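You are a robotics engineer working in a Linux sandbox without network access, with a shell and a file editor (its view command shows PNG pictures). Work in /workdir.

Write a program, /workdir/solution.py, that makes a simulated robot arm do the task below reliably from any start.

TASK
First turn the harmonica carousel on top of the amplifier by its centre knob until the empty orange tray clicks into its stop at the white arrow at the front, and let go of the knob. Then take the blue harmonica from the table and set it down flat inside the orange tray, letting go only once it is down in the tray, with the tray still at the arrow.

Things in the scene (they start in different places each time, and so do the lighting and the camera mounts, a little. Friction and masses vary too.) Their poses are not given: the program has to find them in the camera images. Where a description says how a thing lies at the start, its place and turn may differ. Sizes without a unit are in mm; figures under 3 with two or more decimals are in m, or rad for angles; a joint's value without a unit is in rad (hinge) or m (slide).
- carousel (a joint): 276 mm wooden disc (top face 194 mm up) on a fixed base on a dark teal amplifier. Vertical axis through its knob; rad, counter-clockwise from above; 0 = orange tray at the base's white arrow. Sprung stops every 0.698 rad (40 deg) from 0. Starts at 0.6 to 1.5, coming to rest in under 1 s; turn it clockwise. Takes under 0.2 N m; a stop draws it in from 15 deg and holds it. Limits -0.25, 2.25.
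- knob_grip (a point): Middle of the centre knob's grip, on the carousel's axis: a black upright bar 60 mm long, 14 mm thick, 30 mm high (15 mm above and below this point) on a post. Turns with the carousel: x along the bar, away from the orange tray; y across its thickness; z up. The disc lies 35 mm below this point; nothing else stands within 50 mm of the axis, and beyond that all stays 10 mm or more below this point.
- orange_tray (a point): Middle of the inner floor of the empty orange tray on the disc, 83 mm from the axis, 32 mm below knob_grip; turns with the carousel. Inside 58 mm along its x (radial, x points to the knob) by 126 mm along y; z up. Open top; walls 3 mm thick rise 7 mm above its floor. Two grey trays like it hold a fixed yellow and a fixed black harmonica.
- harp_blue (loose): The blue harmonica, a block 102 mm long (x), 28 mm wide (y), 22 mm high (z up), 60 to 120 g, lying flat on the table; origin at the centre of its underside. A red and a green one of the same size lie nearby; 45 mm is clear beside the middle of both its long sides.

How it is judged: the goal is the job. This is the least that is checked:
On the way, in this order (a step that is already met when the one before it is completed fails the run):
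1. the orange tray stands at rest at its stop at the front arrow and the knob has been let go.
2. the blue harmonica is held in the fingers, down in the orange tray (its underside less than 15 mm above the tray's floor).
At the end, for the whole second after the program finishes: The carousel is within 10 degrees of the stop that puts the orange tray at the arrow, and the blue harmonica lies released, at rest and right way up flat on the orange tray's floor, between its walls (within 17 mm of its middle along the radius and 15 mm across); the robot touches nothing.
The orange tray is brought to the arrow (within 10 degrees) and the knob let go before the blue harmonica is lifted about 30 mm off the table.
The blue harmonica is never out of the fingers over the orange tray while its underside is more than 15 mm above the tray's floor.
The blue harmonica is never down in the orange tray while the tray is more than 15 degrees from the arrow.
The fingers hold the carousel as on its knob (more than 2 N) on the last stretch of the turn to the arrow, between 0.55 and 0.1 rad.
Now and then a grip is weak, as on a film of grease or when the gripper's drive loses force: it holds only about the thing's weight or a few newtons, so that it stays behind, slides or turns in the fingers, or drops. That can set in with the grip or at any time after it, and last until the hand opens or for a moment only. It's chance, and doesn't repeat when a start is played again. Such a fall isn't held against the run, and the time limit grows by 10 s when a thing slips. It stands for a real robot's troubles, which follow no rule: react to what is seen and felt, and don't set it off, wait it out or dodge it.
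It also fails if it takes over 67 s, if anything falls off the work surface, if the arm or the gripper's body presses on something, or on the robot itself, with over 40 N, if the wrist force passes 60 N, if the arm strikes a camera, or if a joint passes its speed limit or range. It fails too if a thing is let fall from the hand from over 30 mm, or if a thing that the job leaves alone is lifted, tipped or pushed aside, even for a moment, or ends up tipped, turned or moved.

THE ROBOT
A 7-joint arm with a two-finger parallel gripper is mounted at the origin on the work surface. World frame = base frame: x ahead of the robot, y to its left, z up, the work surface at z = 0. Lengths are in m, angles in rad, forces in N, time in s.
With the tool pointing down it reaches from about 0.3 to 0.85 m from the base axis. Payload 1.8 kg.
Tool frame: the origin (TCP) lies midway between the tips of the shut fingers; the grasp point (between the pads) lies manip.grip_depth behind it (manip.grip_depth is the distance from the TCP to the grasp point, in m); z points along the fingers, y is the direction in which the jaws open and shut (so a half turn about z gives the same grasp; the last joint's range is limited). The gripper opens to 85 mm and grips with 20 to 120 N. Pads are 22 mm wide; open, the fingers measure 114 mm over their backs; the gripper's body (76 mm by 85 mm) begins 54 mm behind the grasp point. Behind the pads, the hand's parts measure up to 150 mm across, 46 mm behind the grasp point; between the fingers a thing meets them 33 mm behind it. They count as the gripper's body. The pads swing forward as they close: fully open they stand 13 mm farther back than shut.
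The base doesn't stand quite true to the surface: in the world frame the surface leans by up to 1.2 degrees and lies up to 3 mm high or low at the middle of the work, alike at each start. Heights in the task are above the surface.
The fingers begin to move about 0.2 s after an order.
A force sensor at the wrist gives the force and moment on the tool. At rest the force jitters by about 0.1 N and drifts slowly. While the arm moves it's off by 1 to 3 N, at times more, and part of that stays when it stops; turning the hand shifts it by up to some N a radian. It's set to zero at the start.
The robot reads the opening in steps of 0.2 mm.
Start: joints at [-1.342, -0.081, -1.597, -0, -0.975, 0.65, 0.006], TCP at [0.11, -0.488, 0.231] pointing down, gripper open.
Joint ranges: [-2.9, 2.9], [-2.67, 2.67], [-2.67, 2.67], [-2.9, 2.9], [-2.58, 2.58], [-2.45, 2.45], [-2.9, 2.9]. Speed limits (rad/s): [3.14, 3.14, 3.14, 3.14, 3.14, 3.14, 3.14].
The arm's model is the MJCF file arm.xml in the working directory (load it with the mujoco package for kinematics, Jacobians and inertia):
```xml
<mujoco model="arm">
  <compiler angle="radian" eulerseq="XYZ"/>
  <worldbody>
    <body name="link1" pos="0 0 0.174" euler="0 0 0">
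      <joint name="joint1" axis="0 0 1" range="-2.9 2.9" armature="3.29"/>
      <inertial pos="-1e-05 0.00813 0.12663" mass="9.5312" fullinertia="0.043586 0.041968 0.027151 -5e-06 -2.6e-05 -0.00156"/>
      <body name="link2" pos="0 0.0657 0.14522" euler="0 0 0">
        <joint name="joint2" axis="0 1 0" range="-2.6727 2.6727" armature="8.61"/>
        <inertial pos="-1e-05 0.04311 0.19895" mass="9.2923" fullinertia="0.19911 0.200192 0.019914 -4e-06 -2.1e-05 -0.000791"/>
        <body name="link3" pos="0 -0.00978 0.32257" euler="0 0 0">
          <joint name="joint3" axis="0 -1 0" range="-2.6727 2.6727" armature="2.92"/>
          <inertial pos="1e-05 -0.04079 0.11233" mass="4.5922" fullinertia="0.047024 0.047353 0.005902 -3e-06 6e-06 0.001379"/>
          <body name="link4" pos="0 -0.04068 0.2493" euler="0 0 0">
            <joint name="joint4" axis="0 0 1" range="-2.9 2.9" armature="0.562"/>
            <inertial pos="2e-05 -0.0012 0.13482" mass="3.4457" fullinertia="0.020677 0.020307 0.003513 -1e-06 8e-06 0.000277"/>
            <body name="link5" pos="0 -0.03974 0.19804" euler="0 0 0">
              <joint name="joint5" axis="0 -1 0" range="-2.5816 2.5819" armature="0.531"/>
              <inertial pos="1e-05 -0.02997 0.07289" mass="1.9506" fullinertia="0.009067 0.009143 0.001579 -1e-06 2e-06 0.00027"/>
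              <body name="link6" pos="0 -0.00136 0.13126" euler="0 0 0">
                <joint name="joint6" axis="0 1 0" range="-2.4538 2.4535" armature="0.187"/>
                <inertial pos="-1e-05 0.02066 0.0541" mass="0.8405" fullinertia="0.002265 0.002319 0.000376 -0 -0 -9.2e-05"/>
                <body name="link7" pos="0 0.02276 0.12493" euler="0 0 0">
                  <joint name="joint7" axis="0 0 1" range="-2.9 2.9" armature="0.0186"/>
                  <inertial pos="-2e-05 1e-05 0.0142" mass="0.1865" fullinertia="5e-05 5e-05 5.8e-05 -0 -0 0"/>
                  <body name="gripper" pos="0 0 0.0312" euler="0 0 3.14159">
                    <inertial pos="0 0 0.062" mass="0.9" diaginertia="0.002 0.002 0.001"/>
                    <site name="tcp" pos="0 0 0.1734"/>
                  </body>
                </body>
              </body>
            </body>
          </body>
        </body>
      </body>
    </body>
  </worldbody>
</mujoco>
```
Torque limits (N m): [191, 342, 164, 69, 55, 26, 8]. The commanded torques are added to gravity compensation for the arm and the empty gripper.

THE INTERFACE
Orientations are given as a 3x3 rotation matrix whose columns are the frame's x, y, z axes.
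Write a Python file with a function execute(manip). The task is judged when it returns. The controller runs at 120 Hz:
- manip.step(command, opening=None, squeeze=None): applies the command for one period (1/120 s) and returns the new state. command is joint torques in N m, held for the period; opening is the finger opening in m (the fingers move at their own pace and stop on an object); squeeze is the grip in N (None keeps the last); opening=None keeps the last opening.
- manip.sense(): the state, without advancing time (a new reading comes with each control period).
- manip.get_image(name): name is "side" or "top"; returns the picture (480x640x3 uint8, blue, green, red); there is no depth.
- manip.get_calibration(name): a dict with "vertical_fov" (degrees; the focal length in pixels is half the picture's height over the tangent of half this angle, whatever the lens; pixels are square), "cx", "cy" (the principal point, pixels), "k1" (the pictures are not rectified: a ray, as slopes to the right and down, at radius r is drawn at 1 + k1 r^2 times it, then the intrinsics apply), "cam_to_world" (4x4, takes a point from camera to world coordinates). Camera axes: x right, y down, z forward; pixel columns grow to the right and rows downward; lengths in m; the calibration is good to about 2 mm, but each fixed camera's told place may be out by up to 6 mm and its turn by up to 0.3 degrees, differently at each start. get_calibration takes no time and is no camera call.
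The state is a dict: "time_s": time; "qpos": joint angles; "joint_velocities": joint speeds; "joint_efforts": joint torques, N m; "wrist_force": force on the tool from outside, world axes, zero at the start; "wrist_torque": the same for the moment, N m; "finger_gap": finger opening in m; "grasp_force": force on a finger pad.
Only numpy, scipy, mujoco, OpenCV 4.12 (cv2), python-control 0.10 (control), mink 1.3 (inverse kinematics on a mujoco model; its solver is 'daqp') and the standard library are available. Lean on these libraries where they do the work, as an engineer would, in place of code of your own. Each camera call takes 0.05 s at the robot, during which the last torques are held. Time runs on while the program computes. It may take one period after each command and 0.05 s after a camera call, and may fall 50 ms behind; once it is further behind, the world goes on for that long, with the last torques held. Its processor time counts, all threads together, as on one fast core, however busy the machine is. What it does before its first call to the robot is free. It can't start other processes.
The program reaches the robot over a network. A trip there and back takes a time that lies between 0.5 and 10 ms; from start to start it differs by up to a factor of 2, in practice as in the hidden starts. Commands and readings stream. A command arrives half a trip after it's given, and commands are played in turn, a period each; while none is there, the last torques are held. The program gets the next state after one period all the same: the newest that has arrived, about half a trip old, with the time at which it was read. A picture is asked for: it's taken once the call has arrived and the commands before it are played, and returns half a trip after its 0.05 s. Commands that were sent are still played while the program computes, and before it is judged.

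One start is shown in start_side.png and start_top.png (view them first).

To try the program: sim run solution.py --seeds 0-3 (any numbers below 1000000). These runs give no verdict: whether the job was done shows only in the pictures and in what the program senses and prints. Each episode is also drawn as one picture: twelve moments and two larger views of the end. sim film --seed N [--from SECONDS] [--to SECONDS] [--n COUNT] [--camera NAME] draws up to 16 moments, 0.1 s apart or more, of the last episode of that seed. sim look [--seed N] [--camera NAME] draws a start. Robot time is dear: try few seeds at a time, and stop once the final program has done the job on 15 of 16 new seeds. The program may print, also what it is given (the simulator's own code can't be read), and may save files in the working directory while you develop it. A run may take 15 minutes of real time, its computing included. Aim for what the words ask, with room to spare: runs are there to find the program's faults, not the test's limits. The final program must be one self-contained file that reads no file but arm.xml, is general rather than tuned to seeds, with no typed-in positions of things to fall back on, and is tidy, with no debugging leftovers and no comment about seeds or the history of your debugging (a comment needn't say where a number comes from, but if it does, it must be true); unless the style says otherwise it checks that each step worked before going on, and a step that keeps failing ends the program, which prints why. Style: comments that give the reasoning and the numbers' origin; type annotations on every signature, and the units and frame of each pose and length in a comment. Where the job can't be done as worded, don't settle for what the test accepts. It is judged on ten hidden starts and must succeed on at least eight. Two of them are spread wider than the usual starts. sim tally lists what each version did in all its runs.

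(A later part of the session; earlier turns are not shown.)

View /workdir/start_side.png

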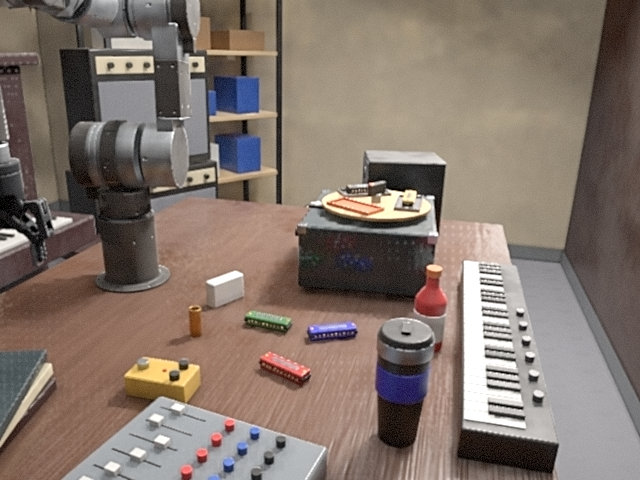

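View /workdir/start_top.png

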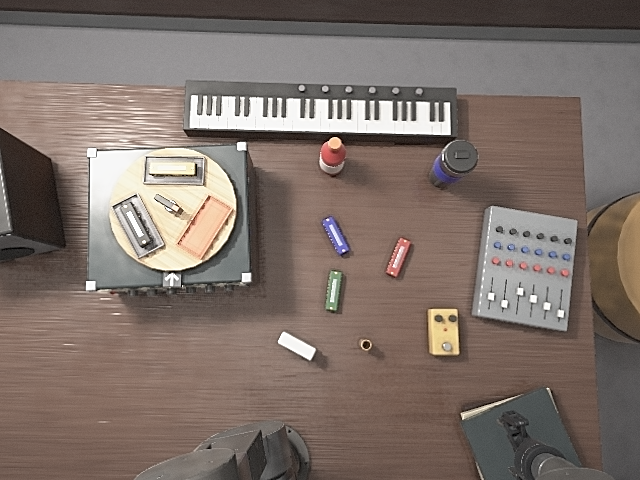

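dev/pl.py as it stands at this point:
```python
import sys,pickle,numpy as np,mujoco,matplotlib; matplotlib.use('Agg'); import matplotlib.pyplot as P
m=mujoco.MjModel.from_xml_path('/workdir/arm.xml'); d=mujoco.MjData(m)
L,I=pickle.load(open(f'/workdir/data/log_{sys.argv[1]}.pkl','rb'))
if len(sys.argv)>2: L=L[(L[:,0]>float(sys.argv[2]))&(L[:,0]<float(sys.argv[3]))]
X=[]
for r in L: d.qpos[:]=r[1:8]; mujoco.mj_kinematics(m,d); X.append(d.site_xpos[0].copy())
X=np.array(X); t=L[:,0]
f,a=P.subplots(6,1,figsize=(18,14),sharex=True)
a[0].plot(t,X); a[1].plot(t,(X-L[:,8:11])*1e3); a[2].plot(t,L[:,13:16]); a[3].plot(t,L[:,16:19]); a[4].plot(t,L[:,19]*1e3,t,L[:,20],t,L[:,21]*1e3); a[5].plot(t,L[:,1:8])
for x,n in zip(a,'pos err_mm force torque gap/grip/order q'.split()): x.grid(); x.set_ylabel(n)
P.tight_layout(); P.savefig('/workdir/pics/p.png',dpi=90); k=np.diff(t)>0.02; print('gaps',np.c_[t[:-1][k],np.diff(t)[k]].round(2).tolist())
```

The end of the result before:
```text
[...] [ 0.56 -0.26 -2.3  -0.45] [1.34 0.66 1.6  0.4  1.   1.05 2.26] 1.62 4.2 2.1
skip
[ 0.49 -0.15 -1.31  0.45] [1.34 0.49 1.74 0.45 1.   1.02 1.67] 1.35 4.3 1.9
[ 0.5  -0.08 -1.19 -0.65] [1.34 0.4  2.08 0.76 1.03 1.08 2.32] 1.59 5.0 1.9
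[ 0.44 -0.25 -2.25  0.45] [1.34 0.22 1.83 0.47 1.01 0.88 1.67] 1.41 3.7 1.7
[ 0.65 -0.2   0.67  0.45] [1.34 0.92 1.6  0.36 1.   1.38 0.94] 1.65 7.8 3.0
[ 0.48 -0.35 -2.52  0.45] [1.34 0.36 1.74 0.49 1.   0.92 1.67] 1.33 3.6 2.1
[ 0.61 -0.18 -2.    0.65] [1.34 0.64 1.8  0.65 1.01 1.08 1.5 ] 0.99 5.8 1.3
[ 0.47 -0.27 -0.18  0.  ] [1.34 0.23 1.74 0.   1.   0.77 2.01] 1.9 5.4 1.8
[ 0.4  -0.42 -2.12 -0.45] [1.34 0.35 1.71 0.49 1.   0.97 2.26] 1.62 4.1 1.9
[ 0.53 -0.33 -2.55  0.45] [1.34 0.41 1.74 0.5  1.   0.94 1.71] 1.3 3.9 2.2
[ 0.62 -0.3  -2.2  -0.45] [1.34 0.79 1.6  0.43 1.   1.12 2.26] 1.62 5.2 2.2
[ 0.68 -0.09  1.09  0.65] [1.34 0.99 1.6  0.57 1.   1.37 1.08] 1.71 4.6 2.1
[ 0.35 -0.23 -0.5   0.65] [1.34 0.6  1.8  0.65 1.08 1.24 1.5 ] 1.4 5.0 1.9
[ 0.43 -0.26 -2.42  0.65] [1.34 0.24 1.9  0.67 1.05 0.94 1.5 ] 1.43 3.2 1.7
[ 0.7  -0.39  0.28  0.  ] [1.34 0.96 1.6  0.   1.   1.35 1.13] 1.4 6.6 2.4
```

```bash
cd /workdir; python dev/pl.py 6536 8 41; cd dev; cat head.py vision.py arm.py job.py | grep -v "^ *print('  " > ../solution.py; cat ../solution.py; awk 'length>100' ../solution.py
```

View /workdir/pics/p.png

```text
gaps [[14.82, 0.11], [25.78, 0.2]]
"""Turn the carousel's orange tray to the arrow, then lay the blue harmonica in it.

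The top camera finds everything. Its calibration and the height of the surface are only good to
about a centimetre, so the hand measures the rest: the heights by touching down, and the camera's
sideways error from where the knob turns out to be.

Lengths are in m, angles in rad, forces in N and times in s. Positions are in the world frame and
a yaw is counter-clockwise from world x, seen from above, unless a comment says otherwise.
"""
from collections import deque
from collections.abc import Callable
from dataclasses import dataclass
from pathlib import Path
from typing import Any

import cv2
import mink
import mujoco
import numpy as np
from scipy.optimize import least_squares
from scipy.spatial.transform import Rotation

Array = np.ndarray

# Sizes from the task; heights are above the table.
DISC_RADIUS = 0.138
DISC_TOP = 0.194
TRAY_FLOOR = 0.197
TRAY_RADIUS = 0.083  # carousel axis to the middle of a tray
TRAY_INSIDE = np.array([0.058, 0.126])  # radial, tangential
TRAY_WALL = 0.003  # thickness
KNOB_TOP = 0.244
KNOB_THICKNESS = 0.014
HARP_LENGTH, HARP_WIDTH, HARP_HEIGHT = 0.102, 0.028, 0.022
HARP_SIZE = np.array([HARP_LENGTH, HARP_WIDTH])

# Sizes the task doesn't give, measured in the two cameras' pictures.
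AMP_TOP = 0.170
AMP_SIZE = np.array([0.320, 0.360])  # depth, width
ARROW_HEIGHT = 0.184
BOTTLE_RADIUS, BOTTLE_SHOULDER, BOTTLE_TOP = 0.033, 0.110, 0.170
TUMBLER_RADIUS, TUMBLER_BAND, TUMBLER_TOP = 0.041, 0.110, 0.180


class StepFailed(Exception):
    """A step didn't work; the message says why."""


def wrap(angle: float, period: float = 2 * np.pi) -> float:
    """The equivalent of an angle that is nearest to zero."""
    return (angle + period / 2) % period - period / 2


def heading(yaw: float | Array) -> Array:
    """Level unit vector(s) (x, y) at a yaw."""
    return np.stack([np.cos(yaw), np.sin(yaw)], axis=-1)


def level_axes(yaw: float) -> Array:
    """The level unit vectors along and across a yaw, as rows."""
    return heading(np.array([yaw, yaw + np.pi / 2]))


def rectangle(middle: Array, yaw: float, size: Array) -> Array:
    """Corners (4, 2), counter-clockwise, of a rectangle of a size along and across a yaw."""
    return middle + np.array([[1, 1], [-1, 1], [-1, -1], [1, -1]]) * size / 2 @ level_axes(yaw)


# ------------------------------------------------------------------------------------------ vision

COLOURED = 12  # grey levels of colour that a patch must have; a picture's noise is about 3


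@dataclass(frozen=True)
class View:
    """A picture from the top camera, with the means to redraw it as a map of a level plane."""

    image: Array  # float32 BGR
    calibration: dict
    origin: Array  # camera position (x, y, z)

    def sample(self, xy: Array, z: float) -> Array:
        """Colours seen at a grid of points (rows, columns, 2) on the plane at height z."""
        cal = self.calibration
        axes = cal["cam_to_world"][:3, :3]
        dx, dy, dz = xy[..., 0] - self.origin[0], xy[..., 1] - self.origin[1], z - self.origin[2]
        right, down, ahead = (dx * a[0] + dy * a[1] + dz * a[2] for a in axes.T)
        right, down = right / ahead, down / ahead
        focal = self.image.shape[0] / 2 / np.tan(np.radians(cal["vertical_fov"]) / 2)
        scale = focal * (1 + cal["k1"] * (right**2 + down**2))
        return cv2.remap(self.image, np.float32(cal["cx"] + scale * right),
                         np.float32(cal["cy"] + scale * down), cv2.INTER_LINEAR)

    def slide(self, xy: Array, z_from: float, z_to: float) -> Array:
        """Where the line of sight through (xy, z_from) passes height z_to."""
        ratio = (z_to - self.origin[2]) / (z_from - self.origin[2])
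        return self.origin[:2] + (xy - self.origin[:2]) * ratio


def grid(centre: Array, yaw: float, half_size: Array | tuple[float, float], step: float) -> Array:
    """Points (rows, columns, 2) filling a rectangle; columns count along the yaw, rows across."""
    along, across = (np.arange(-round(h / step), round(h / step) + 1) * step for h in half_size)
    return (centre + along[None, :, None] * heading(yaw)
            + across[:, None, None] * heading(yaw + np.pi / 2))


def polar_grid(centre: Array, yaws: Array, radii: Array) -> Array:
    """Points (yaws, radii, 2) around a centre."""
    return centre + radii[None, :, None] * heading(yaws)[:, None, :]


def reach_grid(step: float) -> Array:
    """Points covering the arm's reach in front of its base."""
    return grid(np.array([0.52, 0.0]), 0.0, (0.38, 0.66), step)


def blueness(bgr: Array) -> Array:
    """Grey levels by which blue exceeds the other two colours."""
    return bgr[..., 0] - np.maximum(bgr[..., 1], bgr[..., 2])


def greenness(bgr: Array) -> Array:
    """Grey levels by which green exceeds the other two colours."""
    return bgr[..., 1] - np.maximum(bgr[..., 0], bgr[..., 2])


def redness(bgr: Array) -> Array:
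    """Grey levels of pure red above the table's brown; orange and yellow don't count."""
    red = bgr[..., 2] - bgr[..., 1] - abs(bgr[..., 1] - bgr[..., 0])
    return red - np.median(red) - 23  # leaves room for the grain of the wood


def woodiness(bgr: Array) -> Array:
    """High on the bright yellowish disc, lower on the amplifier even where that glares white."""
    return bgr[..., 2] + bgr[..., 1] - bgr[..., 0]


def find_axis(view: View, disc_z: float) -> Array:
    """The carousel's axis (x, y), from the rim of the disc, whose top is at height disc_z."""
    step = 0.005
    points = reach_grid(step)
    radius = np.linalg.norm(grid(np.zeros(2), 0.0, (0.155, 0.155), step), axis=-1)
    inner, outer = (abs(radius - DISC_RADIUS - side * 0.007) < 0.005 for side in (-1, 1))
    ring = np.float32(inner / inner.sum() - outer / outer.sum())
    score = cv2.filter2D(woodiness(view.sample(points, disc_z)), -1, ring)
    rough = points[np.unravel_index(score.argmax(), score.shape)]

    # Fit a circle to the steepest outward drop on each ray. The robust loss ignores the rays
    # that catch a tray's corner instead of the rim.
    yaws = np.radians(np.arange(0, 360, 2))
    rays = polar_grid(rough, yaws, DISC_RADIUS + np.arange(-0.010, 0.0101, 0.0005))
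    profile = cv2.GaussianBlur(woodiness(view.sample(rays, disc_z)), (9, 1), 2.0)
    rim = rays[np.arange(len(yaws)), np.gradient(profile, axis=1).argmin(axis=1)]
    fit = least_squares(lambda c: np.linalg.norm(rim - c[:2], axis=1) - c[2],
                        [*rough, DISC_RADIUS], loss="cauchy", f_scale=0.001)
    if abs(fit.x[2] - DISC_RADIUS) > 0.006 or np.mean(abs(fit.fun) < 0.002) < 0.6:
        raise StepFailed("the carousel's disc isn't in view")
    return fit.x[:2]


def find_tray_yaw(view: View, axis: Array, disc_z: float) -> float:
    """Yaw from the axis to the orange tray."""
    yaws, radii = np.radians(np.arange(-180, 180, 0.5)), np.arange(0.046, 0.135, 0.002)
    colours = view.sample(polar_grid(axis, yaws, radii), disc_z + 0.006)  # half-way up the walls
    outside = TRAY_INSIDE / 2 + TRAY_WALL
    tray = np.all(abs(polar_grid(np.array([-TRAY_RADIUS, 0]), yaws, radii)) < outside, axis=-1)
    kernel = np.float32(tray * radii)[abs(yaws) < np.radians(60.1)]  # weighted by area

    def tray_mean(feature: Array) -> Array:
        """Mean of a feature over a tray's outline laid at each yaw."""
        pad = len(kernel) // 2
        wrapped = np.pad(feature, ((pad, pad), (0, 0)), mode="wrap")
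        return cv2.matchTemplate(wrapped, kernel / kernel.sum(), cv2.TM_CCORR)[:, 0]

    # All three trays, a third of a turn apart, are less blue than the wood, even when the orange
    # one is washed out by the light. Of the three, the grey ones have no red in them.
    thirds = tray_mean(colours[..., 0]).reshape(3, -1)
    trays = thirds.sum(axis=0).argmin() + np.arange(3) * thirds.shape[1]
    reds = tray_mean(np.maximum(colours[..., 2] - colours[..., 1], 0))[trays]
    if reds.max() < np.median(reds) + 8:
        raise StepFailed("the orange tray isn't in view")
    return float(yaws[trays[reds.argmax()]])


def find_arrow_yaw(view: View, axis: Array, disc_z: float, tray_yaw: float) -> float:
    """Yaw from the axis to the white arrow, matched by shape because glare is white too."""
    # One pixel is 1 mm both ways at the arrow, which points inwards from 0.172 to 0.142 off the
    # axis, on a plate 40 mm wide. Its tip is left out, because the disc's rim may hide it.
    radii = np.arange(0.145, 0.1735, 0.001)
    yaws = tray_yaw + np.arange(-2.5, 0.5, 0.001 / 0.157)  # the carousel's range and a margin
    white = view.sample(polar_grid(axis, yaws, radii),
                        disc_z - DISC_TOP + ARROW_HEIGHT).min(axis=-1)
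    matches = []
    for glare in (0.0, 0.4, 0.8):  # how near the plate comes to the arrow's white
        arrow = np.zeros((53, 24), np.float32)
        arrow[7:46] = glare
        for tail in ((24, 26), (10, 14), (10, 38)):
            cv2.line(arrow, (-1, 26), tail, 1.0, 5)
        _, match, _, (_, row) = cv2.minMaxLoc(
            cv2.matchTemplate(white, cv2.GaussianBlur(arrow, (0, 0), 1.2), cv2.TM_CCOEFF_NORMED))
        matches.append((match, row + len(arrow) // 2))
    match, row = max(matches)
    if match < 0.5:
        raise StepFailed("the white arrow isn't in view")
    return float(yaws[row])


@dataclass(frozen=True)
class Harmonica:
    """Where the blue harmonica lies."""

    xy: Array  # its middle
    z: float  # its underside
    yaw: float  # of its long side, up to half a turn
    label_up: bool


def patches(view: View, z: float, colour: Callable[[Array], Array]) -> list[Array]:
    """Points (n, 2), on the plane at height z, of each patch of a colour bigger than a knob."""
    step = 0.0025
    points = reach_grid(step)
    mask = np.uint8(colour(cv2.blur(view.sample(points, z), (3, 3))) > COLOURED)
    mask = cv2.morphologyEx(mask, cv2.MORPH_CLOSE, np.ones((3, 3), np.uint8))
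    count, labels = cv2.connectedComponents(mask)
    labels, points = labels[mask > 0], points[mask > 0]
    blobs = (points[labels == label] for label in range(1, count))
    return [blob for blob in blobs if len(blob) * step**2 > 0.00045]


def bars(view: View, z: float, colour: Callable[[Array], Array]) -> list[tuple[Array, float, Array]]:
    """Middle (x, y), yaw and half size of each patch of a colour that is a harmonica's size."""
    found = []
    for patch in patches(view, z, colour):
        middle, size, degrees = cv2.minAreaRect(np.float32(patch))
        if 0.080 < max(size) < 0.125 and 0.015 < min(size) < 0.048:
            yaw = np.radians(degrees if size[0] > size[1] else degrees + 90)
            found.append((np.array(middle), float(yaw), np.array([max(size), min(size)]) / 2))
    return found


def find_harmonicas(view: View, support_z: float) -> list[Harmonica]:
    """Blue bars that would be the harmonica if they lay on a surface at height support_z."""
    middle_z, top_z = support_z + HARP_HEIGHT / 2, support_z + HARP_HEIGHT
    step = 0.001
    face = grid(np.zeros(2), 0.0, (HARP_LENGTH / 2, HARP_WIDTH / 2 - 0.003), step)
    # The top face bears a white label of 60 x 10 mm and a bright screw 44 mm to either side.
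    marks = (np.all(abs(face) < [0.0305, 0.0055], axis=-1)
             | (np.linalg.norm(abs(face) - [0.044, 0], axis=-1) < 0.0035))
    marks = cv2.GaussianBlur(np.float32(marks), (0, 0), 1.2)
    found = []
    for middle, yaw, half_size in bars(view, middle_z, blueness):
        matches = []
        for turn in np.radians(np.arange(-6, 6.1, 1.0)):
            points = grid(view.slide(middle, middle_z, top_z), yaw + turn, (0.063, 0.019), step)
            white = view.sample(points, top_z)[..., 1:].mean(axis=-1)
            _, match, _, (column, row) = cv2.minMaxLoc(
                cv2.matchTemplate(white, marks, cv2.TM_CCOEFF_NORMED))
            xy = points[row + marks.shape[0] // 2, column + marks.shape[1] // 2]
            matches.append((match, xy, yaw + turn))
        match, xy, label_yaw = max(matches, key=lambda m: m[0])
        bar = view.sample(grid(middle, yaw, half_size, step), middle_z)
        if match > 0.6:
            found.append(Harmonica(xy, support_z, label_yaw, True))
        elif np.mean(blueness(bar) > 0) > 0.8:  # the tumbler's curved band doesn't fill its box
            found.append(Harmonica(middle, support_z, yaw, False))
    return sorted(found, key=lambda harp: not harp.label_up)


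@dataclass(frozen=True)
class Obstacle:
    """An upright prism standing on the table."""

    outline: Array  # convex polygon (n, 2), counter-clockwise
    top: float

    def distance(self, points: Array) -> Array:
        """How far each point (n, 3) is outside, negative inside; near a corner it errs low."""
        edges = np.roll(self.outline, -1, axis=0) - self.outline
        normals = edges[:, ::-1] * [1, -1] / np.linalg.norm(edges, axis=1, keepdims=True)
        beside = np.einsum("pek,ek->pe", points[:, None, :2] - self.outline, normals).max(axis=1)
        return np.maximum(beside, points[:, 2] - self.top)


def cylinder(centre: Array, radius: float, top: float) -> Obstacle:
    """An upright cylinder as an obstacle."""
    return Obstacle(centre + radius * heading(np.radians(np.arange(0, 360, 22.5))), top)


def find_amplifier(view: View, axis: Array) -> Obstacle:
    """The amplifier, from the bright caps on the four corners of its top."""
    step, slack = 0.004, 18  # its middle is sought up to this many pixels off the axis
    points = grid(axis, 0.0, (0.32, 0.32), step)
    white = view.sample(points, AMP_TOP).min(axis=-1)
    spots = np.clip(cv2.GaussianBlur(white, (0, 0), 1.5) - cv2.GaussianBlur(white, (0, 0), 5), 0, 30)
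    fits = []
    for yaw in np.radians(np.arange(-90, 90, 1.5)):
        caps = rectangle(np.zeros(2), yaw, AMP_SIZE - 0.022)  # they are 22 mm square
        caps = np.int32(np.round(caps / step)) + len(points) // 2
        score = sum(spots[j - slack:j + slack + 1, i - slack:i + slack + 1] for i, j in caps)
        _, best, _, at = cv2.minMaxLoc(score)
        fits.append((best, rectangle(axis + (np.array(at) - slack) * step, yaw, AMP_SIZE)))
    return Obstacle(max(fits, key=lambda fit: fit[0])[1], AMP_TOP)


def find_clutter(view: View, harp: Harmonica) -> list[Obstacle]:
    """The loose things that the hand could meet at a harmonica on the table."""
    obstacles = [Obstacle(rectangle(middle, yaw, HARP_SIZE), harp.z + HARP_HEIGHT)
                 for colour in (redness, greenness)
                 for middle, yaw, _ in bars(view, harp.z + HARP_HEIGHT / 2, colour)]

    # The bottle's shoulder is the red thing that best fills a circle of the bottle's size.
    points = reach_grid(0.003)
    red = redness(cv2.blur(view.sample(points, BOTTLE_SHOULDER), (2, 2))) > COLOURED
    circle = np.float32(cv2.getStructuringElement(cv2.MORPH_ELLIPSE, (23, 23)))
    fill = cv2.filter2D(np.float32(red), -1, circle / circle.sum())
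    if fill.max() > 0.3:
< truncated lines 318-598 >
...property
    def floor_z(self) -> float:
        """Height of the orange tray's floor."""
        return self.disc_z + TRAY_FLOOR - DISC_TOP

    def tray_xy(self) -> Array:
        """The middle of the orange tray."""
        return self.axis + TRAY_RADIUS * heading(self.tray_yaw)

    def carousel_angle(self) -> float:
        """How far the orange tray is counter-clockwise from the arrow."""
        return wrap(self.tray_yaw - self.arrow_yaw)

    def rise(self, watch: Watch | None = None) -> None:
        """Go straight up to the travel height."""
        if self.arm.target[2] < TRAVEL_HEIGHT - 0.01:
            self.arm.move_to_height(TRAVEL_HEIGHT, watch=watch)

    def look(self) -> None:
        """Get the arm out of the way and measure the carousel in a new picture."""
        self.rise()
        if np.linalg.norm(self.arm.target[:2] - self.lookout[:2]) > 0.01:
            self.arm.swing(self.lookout)
        self.arm.rest()
        image = np.mean([self.manip.get_image("top") for _ in range(2)], axis=0, dtype=np.float32)
        calibration = self.manip.get_calibration("top")
        self.view = View(image, calibration, calibration["cam_to_world"][:3, 3] + self.camera_shift)
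        self.axis = find_axis(self.view, self.disc_z)
        self.tray_yaw = find_tray_yaw(self.view, self.axis, self.disc_z)
        self.arrow_yaw = find_arrow_yaw(self.view, self.axis, self.disc_z, self.tray_yaw)

    def knob_yaw(self) -> float:
        """The hand's yaw that puts the jaws across the knob's bar."""
        # Of the two ways round, take the one with the last joint nearest zero half-way through.
        azimuth, half = np.arctan2(self.axis[1], self.axis[0]), self.carousel_angle() / 2
        return azimuth + wrap(self.tray_yaw - half - azimuth, np.pi) + half

    def feel_tray_floor(self) -> None:
        """Measure the carousel's height by touching the empty tray's floor with shut fingers."""
        arm = self.arm
        arm.opening = 0.0
        arm.swing(np.array([*self.tray_xy(), TRAVEL_HEIGHT, self.knob_yaw(), 0.0]))
        arm.move_to_height(TRAY_FLOOR + SURFACE_DOUBT)
        disc_z = arm.touch_down(TRAY_FLOOR) - TRAY_FLOOR + DISC_TOP
        self.axis = self.view.slide(self.axis, self.disc_z, disc_z)
        self.disc_z = disc_z

    def check_grip(self, thickness: float) -> str | None:
        """What's wrong, if anything, with the grip on a thing of that thickness."""
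        gap, force = self.arm.state["finger_gap"], self.arm.state["grasp_force"]
        if abs(gap - thickness) > 0.004:
            return f"the fingers are {gap * 1000:.0f} mm apart, not {thickness * 1000:.0f} mm"
        if force < 0.4 * self.arm.squeeze:
            return f"the grip is only {force:.0f} N"
        return None

    def bring_tray_to_arrow(self) -> None:
        """Turn the carousel if it needs it, and see that the orange tray is at the arrow."""
        if abs(self.carousel_angle()) > AT_ARROW:
            self.straddle_knob()
            try:
                self.turn_knob()
            finally:
                self.arm.set_fingers(KNOB_OPENING)
                self.correct_camera()
            self.look()
        if abs(self.carousel_angle()) > AT_ARROW:
            raise StepFailed(f"the tray is {np.degrees(self.carousel_angle()):.0f} degrees off")

    def straddle_knob(self) -> None:
        """Put the open fingers on either side of the knob's bar."""
        arm = self.arm
        knob_top = self.disc_z + KNOB_TOP - DISC_TOP
        arm.opening, arm.squeeze = KNOB_OPENING, KNOB_SQUEEZE
        self.rise()
        arm.swing(np.array([*self.axis, TRAVEL_HEIGHT, self.knob_yaw(), 0.0]))
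        arm.move_to_height(knob_top - 0.022, speed=0.12)  # the tips stay above the trays' loads
        arm.wait(0.2)

    def turn_knob(self) -> None:
        """Close on the knob and turn it through the angle between the tray and the arrow."""
        arm = self.arm
        angle, start_yaw = self.carousel_angle(), self.knob_yaw()
        free_force = arm.force()

        def yield_to_knob(yaw: float) -> None:
            """For one period, hold a yaw and give way to the force of the fixed knob."""
            force = arm.force() - free_force
            size = np.linalg.norm(force)
            if size > 1.5 * BUMP_FORCE:
                raise StepFailed("the hand jammed on the knob")
            speed = min(0.0015 * max(size - 1.5, 0), 0.03)  # 1.5 N is the sensor's own error
            position = arm.target[:3] + force / max(size, 1e-6) * speed * PERIOD
            arm.track(np.array([*position, yaw, 0.0]), held=True)

        # Close slowly, at 50 mm/s, so that the hand has time to centre itself on the bar.
        for t in np.arange(0, 1.4, PERIOD):
            arm.opening = max(KNOB_OPENING - 0.05 * t, 0.0)
            yield_to_knob(start_yaw)
        if fault := self.check_grip(KNOB_THICKNESS):
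            raise StepFailed(fault)

        # Flat pads turn a flat bar even in a weakened grip. It's only lost when the pads go slack
        # or the bar prises them apart: 7 mm more gap means that it lags by over 15 degrees.
        seconds = 0.8 + 1.3 * abs(angle)
        grips = deque([KNOB_SQUEEZE], maxlen=12)  # the last 0.1 s
        for t in np.arange(0, seconds + 0.3, PERIOD):
            yield_to_knob(start_yaw - angle * ease(t / seconds))
            grips.append(arm.state["grasp_force"])
            if max(grips) < 2.5 or abs(arm.state["finger_gap"] - KNOB_THICKNESS) > 0.007:
                raise StepFailed("the knob slipped in the fingers")
            self.knob_poses.append(arm.pose())

    def correct_camera(self) -> None:
        """Shift the camera so that the axis it sees fits the poses in which the knob was held."""
        # In each pose the axis lies in the plane midway between the jaws. The extra rows, a weak
        # pull towards no shift, only matter if the turn was too short to fix both directions.
        poses = np.reshape(self.knob_poses, (-1, 5))
        normals = heading(poses[:, 3] + np.pi / 2)
        misses = np.sum(normals * (poses[:, :2] - self.axis), axis=1)
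        shift = np.linalg.lstsq(np.vstack([normals, 0.7 * np.eye(2)]), [*misses, 0, 0])[0]
        self.camera_shift[:2] += shift

    def locate_harmonica(self) -> Harmonica:
        """The blue harmonica in the last picture. After a slip it may be off the table."""
        # A higher surface hides the lower ones, so the first one that it's seen against is right.
        for harp in find_harmonicas(self.view, self.floor_z):
            if np.linalg.norm(harp.xy - self.axis) < DISC_RADIUS:
                return harp
        amplifier = find_amplifier(self.view, self.axis)
        for harp in find_harmonicas(self.view, self.disc_z + AMP_TOP - DISC_TOP):
            if amplifier.distance(np.array([[*harp.xy, 0.0]]))[0] < 0:
                return harp
        for harp in find_harmonicas(self.view, self.table_z):
            return harp
        raise StepFailed("the blue harmonica isn't in view")

    def lies_in_tray(self, harp: Harmonica) -> bool:
        """Whether it's right way up with all its corners between the orange tray's walls."""
        corners = rectangle(harp.xy, harp.yaw, HARP_SIZE)
        in_tray = (corners - self.tray_xy()) @ level_axes(self.tray_yaw).T
        return harp.label_up and bool(np.all(abs(in_tray) < TRAY_INSIDE / 2 + 0.001))

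    def choose_yaws(self, harp: Harmonica) -> tuple[float, float]:
        """The hand's yaws for taking the harmonica and for laying it in the tray."""
        # Either way round will do at both ends. Take the shortest turn that keeps the last
        # joint, whose angle is about the azimuth less the yaw, well inside its range.
        here, there = (np.arctan2(xy[1], xy[0]) for xy in (harp.xy, self.tray_xy()))
        halves = np.pi * np.arange(-3, 4)
        pairs = [(a, b) for a in harp.yaw + halves for b in self.tray_yaw + np.pi / 2 + halves
                 if abs(here - a) < 2.3 and abs(there - b) < 2.3]
        return min(pairs, key=lambda p: abs(p[0] - p[1]) + 0.1 * abs(here - p[0]))

    def grasp(self, harp: Harmonica, yaw: float) -> tuple[float, float]:
        """Close the fingers on the harmonica.

        Returns where the TCP is on it: how far from its middle towards the yaw, and how far
        above its underside.
        """
        arm = self.arm
        on_table = harp.z < AMP_TOP / 2
        shift, lean = 0.0, 0.0
        if on_table:
            shift, lean = choose_grasp(harp, yaw, [find_amplifier(self.view, self.axis),
                                                   *find_clutter(self.view, harp)])
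        arm.opening, arm.squeeze = HARP_OPENING, HARP_SQUEEZE
        arm.swing(np.array([*harp.xy + shift * heading(yaw), TRAVEL_HEIGHT, yaw, lean]))

        # Feel for the surface with the open fingers, from above anything they might land on.
        drop = tip_drop(HARP_OPENING, lean)
        arm.move_to_height(harp.z + drop + (HARP_HEIGHT + SURFACE_DOUBT if on_table else HANG))
        touched = arm.touch_down(harp.z + drop) - drop
        if touched > harp.z + SURFACE_DOUBT:
            raise StepFailed("the fingers landed on something beside the harmonica")
        underside, tips = touched, touched + TIP_CLEARANCE
        if harp.z >= self.floor_z:
            # On the carousel, whose height is known, the tips must close above the trays' walls.
            underside, tips = harp.z, max(harp.z + 0.013, touched + 0.005)
        elif on_table:
            self.table_z = touched
        xy = self.view.slide(harp.xy, harp.z, underside)
        arm.move(np.array([*xy + shift * heading(yaw), tips + tip_drop(HARP_WIDTH, lean),
                           yaw, lean]))
        arm.set_fingers(0.0)
        if fault := self.check_grip(HARP_WIDTH):
            arm.set_fingers(HARP_OPENING)
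            raise StepFailed(fault)
        pose = arm.pose()
        return float((pose[:2] - xy) @ heading(yaw)), pose[2] - underside

    def check_held(self) -> str | None:
        """A complaint if the fingers have closed on nothing."""
        return "the harmonica slipped out" if self.arm.state["finger_gap"] < 0.015 else None

    def lower_flat(self, down_z: float) -> float:
        """Lower the harmonica until it's pressed flat; return the TCP's height above down_z."""
        arm = self.arm
        if arm.target[2] > down_z + HANG:
            arm.move_to_height(down_z + HANG, watch=self.check_held)
        # If it has turned in the fingers, one end lands first, and it takes about 12 N to turn
        # it back. Then the push is taken off, or the hand would spring down as the fingers open.
        z = arm.touch_down(down_z, push=16.0, watch=self.check_held)
        arm.move_to_height(z + 0.001)
        return z - down_z

    def carry_to_tray(self, harp: Harmonica) -> None:
        """Take the harmonica and let go of it once it's down in the orange tray."""
        arm = self.arm
        grasp_yaw, place_yaw = self.choose_yaws(harp)
        shift, height = self.grasp(harp, grasp_yaw)
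        origin = arm.pose()
        try:
            # If the grip weakens on the way up, the nearest safe place is where it came from.
            # Once it's on its way over, that's the tray, so only losing it stops the move.
            self.rise(lambda: self.check_held() or self.check_grip(HARP_WIDTH))
            arm.swing(np.array([*self.tray_xy() + shift * heading(place_yaw), TRAVEL_HEIGHT,
                                place_yaw, arm.target[4]]), self.check_held)
            excess = self.lower_flat(self.floor_z + height)
            if excess > 0.012:  # more than a wall's 7 mm and the doubt in the heights
                raise StepFailed("the harmonica won't go down into the tray")
        except StepFailed:
            self.put_back(origin)
            raise
        arm.set_fingers(RELEASE_OPENING)
        self.laid_by_hand = True

    def put_back(self, origin: Pose) -> None:
        """If the harmonica is still in the fingers, return it to the pose it was taken in."""
        arm = self.arm
        arm.wait(0.25)  # fingers that have lost it are shut by then
        if self.check_held():
            return
        if np.linalg.norm(arm.target[:2] - origin[:2]) > 0.01:
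            self.rise(self.check_held)
            arm.swing(np.array([*origin[:2], TRAVEL_HEIGHT, *origin[3:]]), self.check_held)
        self.lower_flat(origin[2])
        arm.set_fingers(HARP_OPENING)

    def lay_harmonica(self) -> None:
        """Lay the harmonica in the tray if it needs it, and see that it lies well there."""
        self.bring_tray_to_arrow()  # a falling harmonica may have knocked the carousel round
        harp = self.locate_harmonica()
        # One that merely fell into the tray hasn't been set down, so it's taken up again too.
        if not (self.laid_by_hand and self.lies_in_tray(harp)):
            if not harp.label_up:
                raise StepFailed("the harmonica has fallen on its side or back")
            self.laid_by_hand = False
            self.carry_to_tray(harp)
            self.look()
            harp = self.locate_harmonica()
        if not self.lies_in_tray(harp):
            raise StepFailed("the harmonica isn't flat between the tray's walls")
        if abs(self.carousel_angle()) > AT_ARROW:
            raise StepFailed("the tray has left the arrow")

    def persist(self, name: str, step: Callable[[], None]) -> None:
        """Do a step, taking a fresh look and trying again each time that it fails."""
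        for attempt in range(ATTEMPTS):
            try:
                if attempt:
                    self.look()
                step()
                return
            except StepFailed as failure:
                print(f"{self.arm.state['time_s']:.1f} s, {name}: {failure}.")
        self.rise()
        raise StepFailed(f"{name} failed {ATTEMPTS} times")

    def run(self) -> None:
        """The whole task."""
        self.rise()
        self.arm.wait(1.0 - self.arm.state["time_s"])  # the carousel is at rest by then
        self.persist("finding the carousel", self.look)
        self.persist("feeling the tray's floor", self.feel_tray_floor)
        self.persist("turning the carousel", self.bring_tray_to_arrow)
        self.persist("laying the harmonica in the tray", self.lay_harmonica)


def execute(manip: Any) -> None:
    """Do the task; if a step keeps failing, print why and stop."""
    cv2.setNumThreads(1)  # all threads' time counts against the robot's clock
    try:
        Job(manip).run()
        print("Done: the blue harmonica lies in the orange tray, at the arrow.")
    except StepFailed as failure:
        print(f"Stopped: {failure}.")
def bars(view: View, z: float, colour: Callable[[Array], Array]) -> list[tuple[Array, float, Array]]:
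    spots = np.clip(cv2.GaussianBlur(white, (0, 0), 1.5) - cv2.GaussianBlur(white, (0, 0), 5), 0, 30)
        seconds = 1.875 * max(0.6, abs(way[1]) / 1.4, (abs(way[3] - way[1]) + 2 * abs(way[4])) / 1.9,
```

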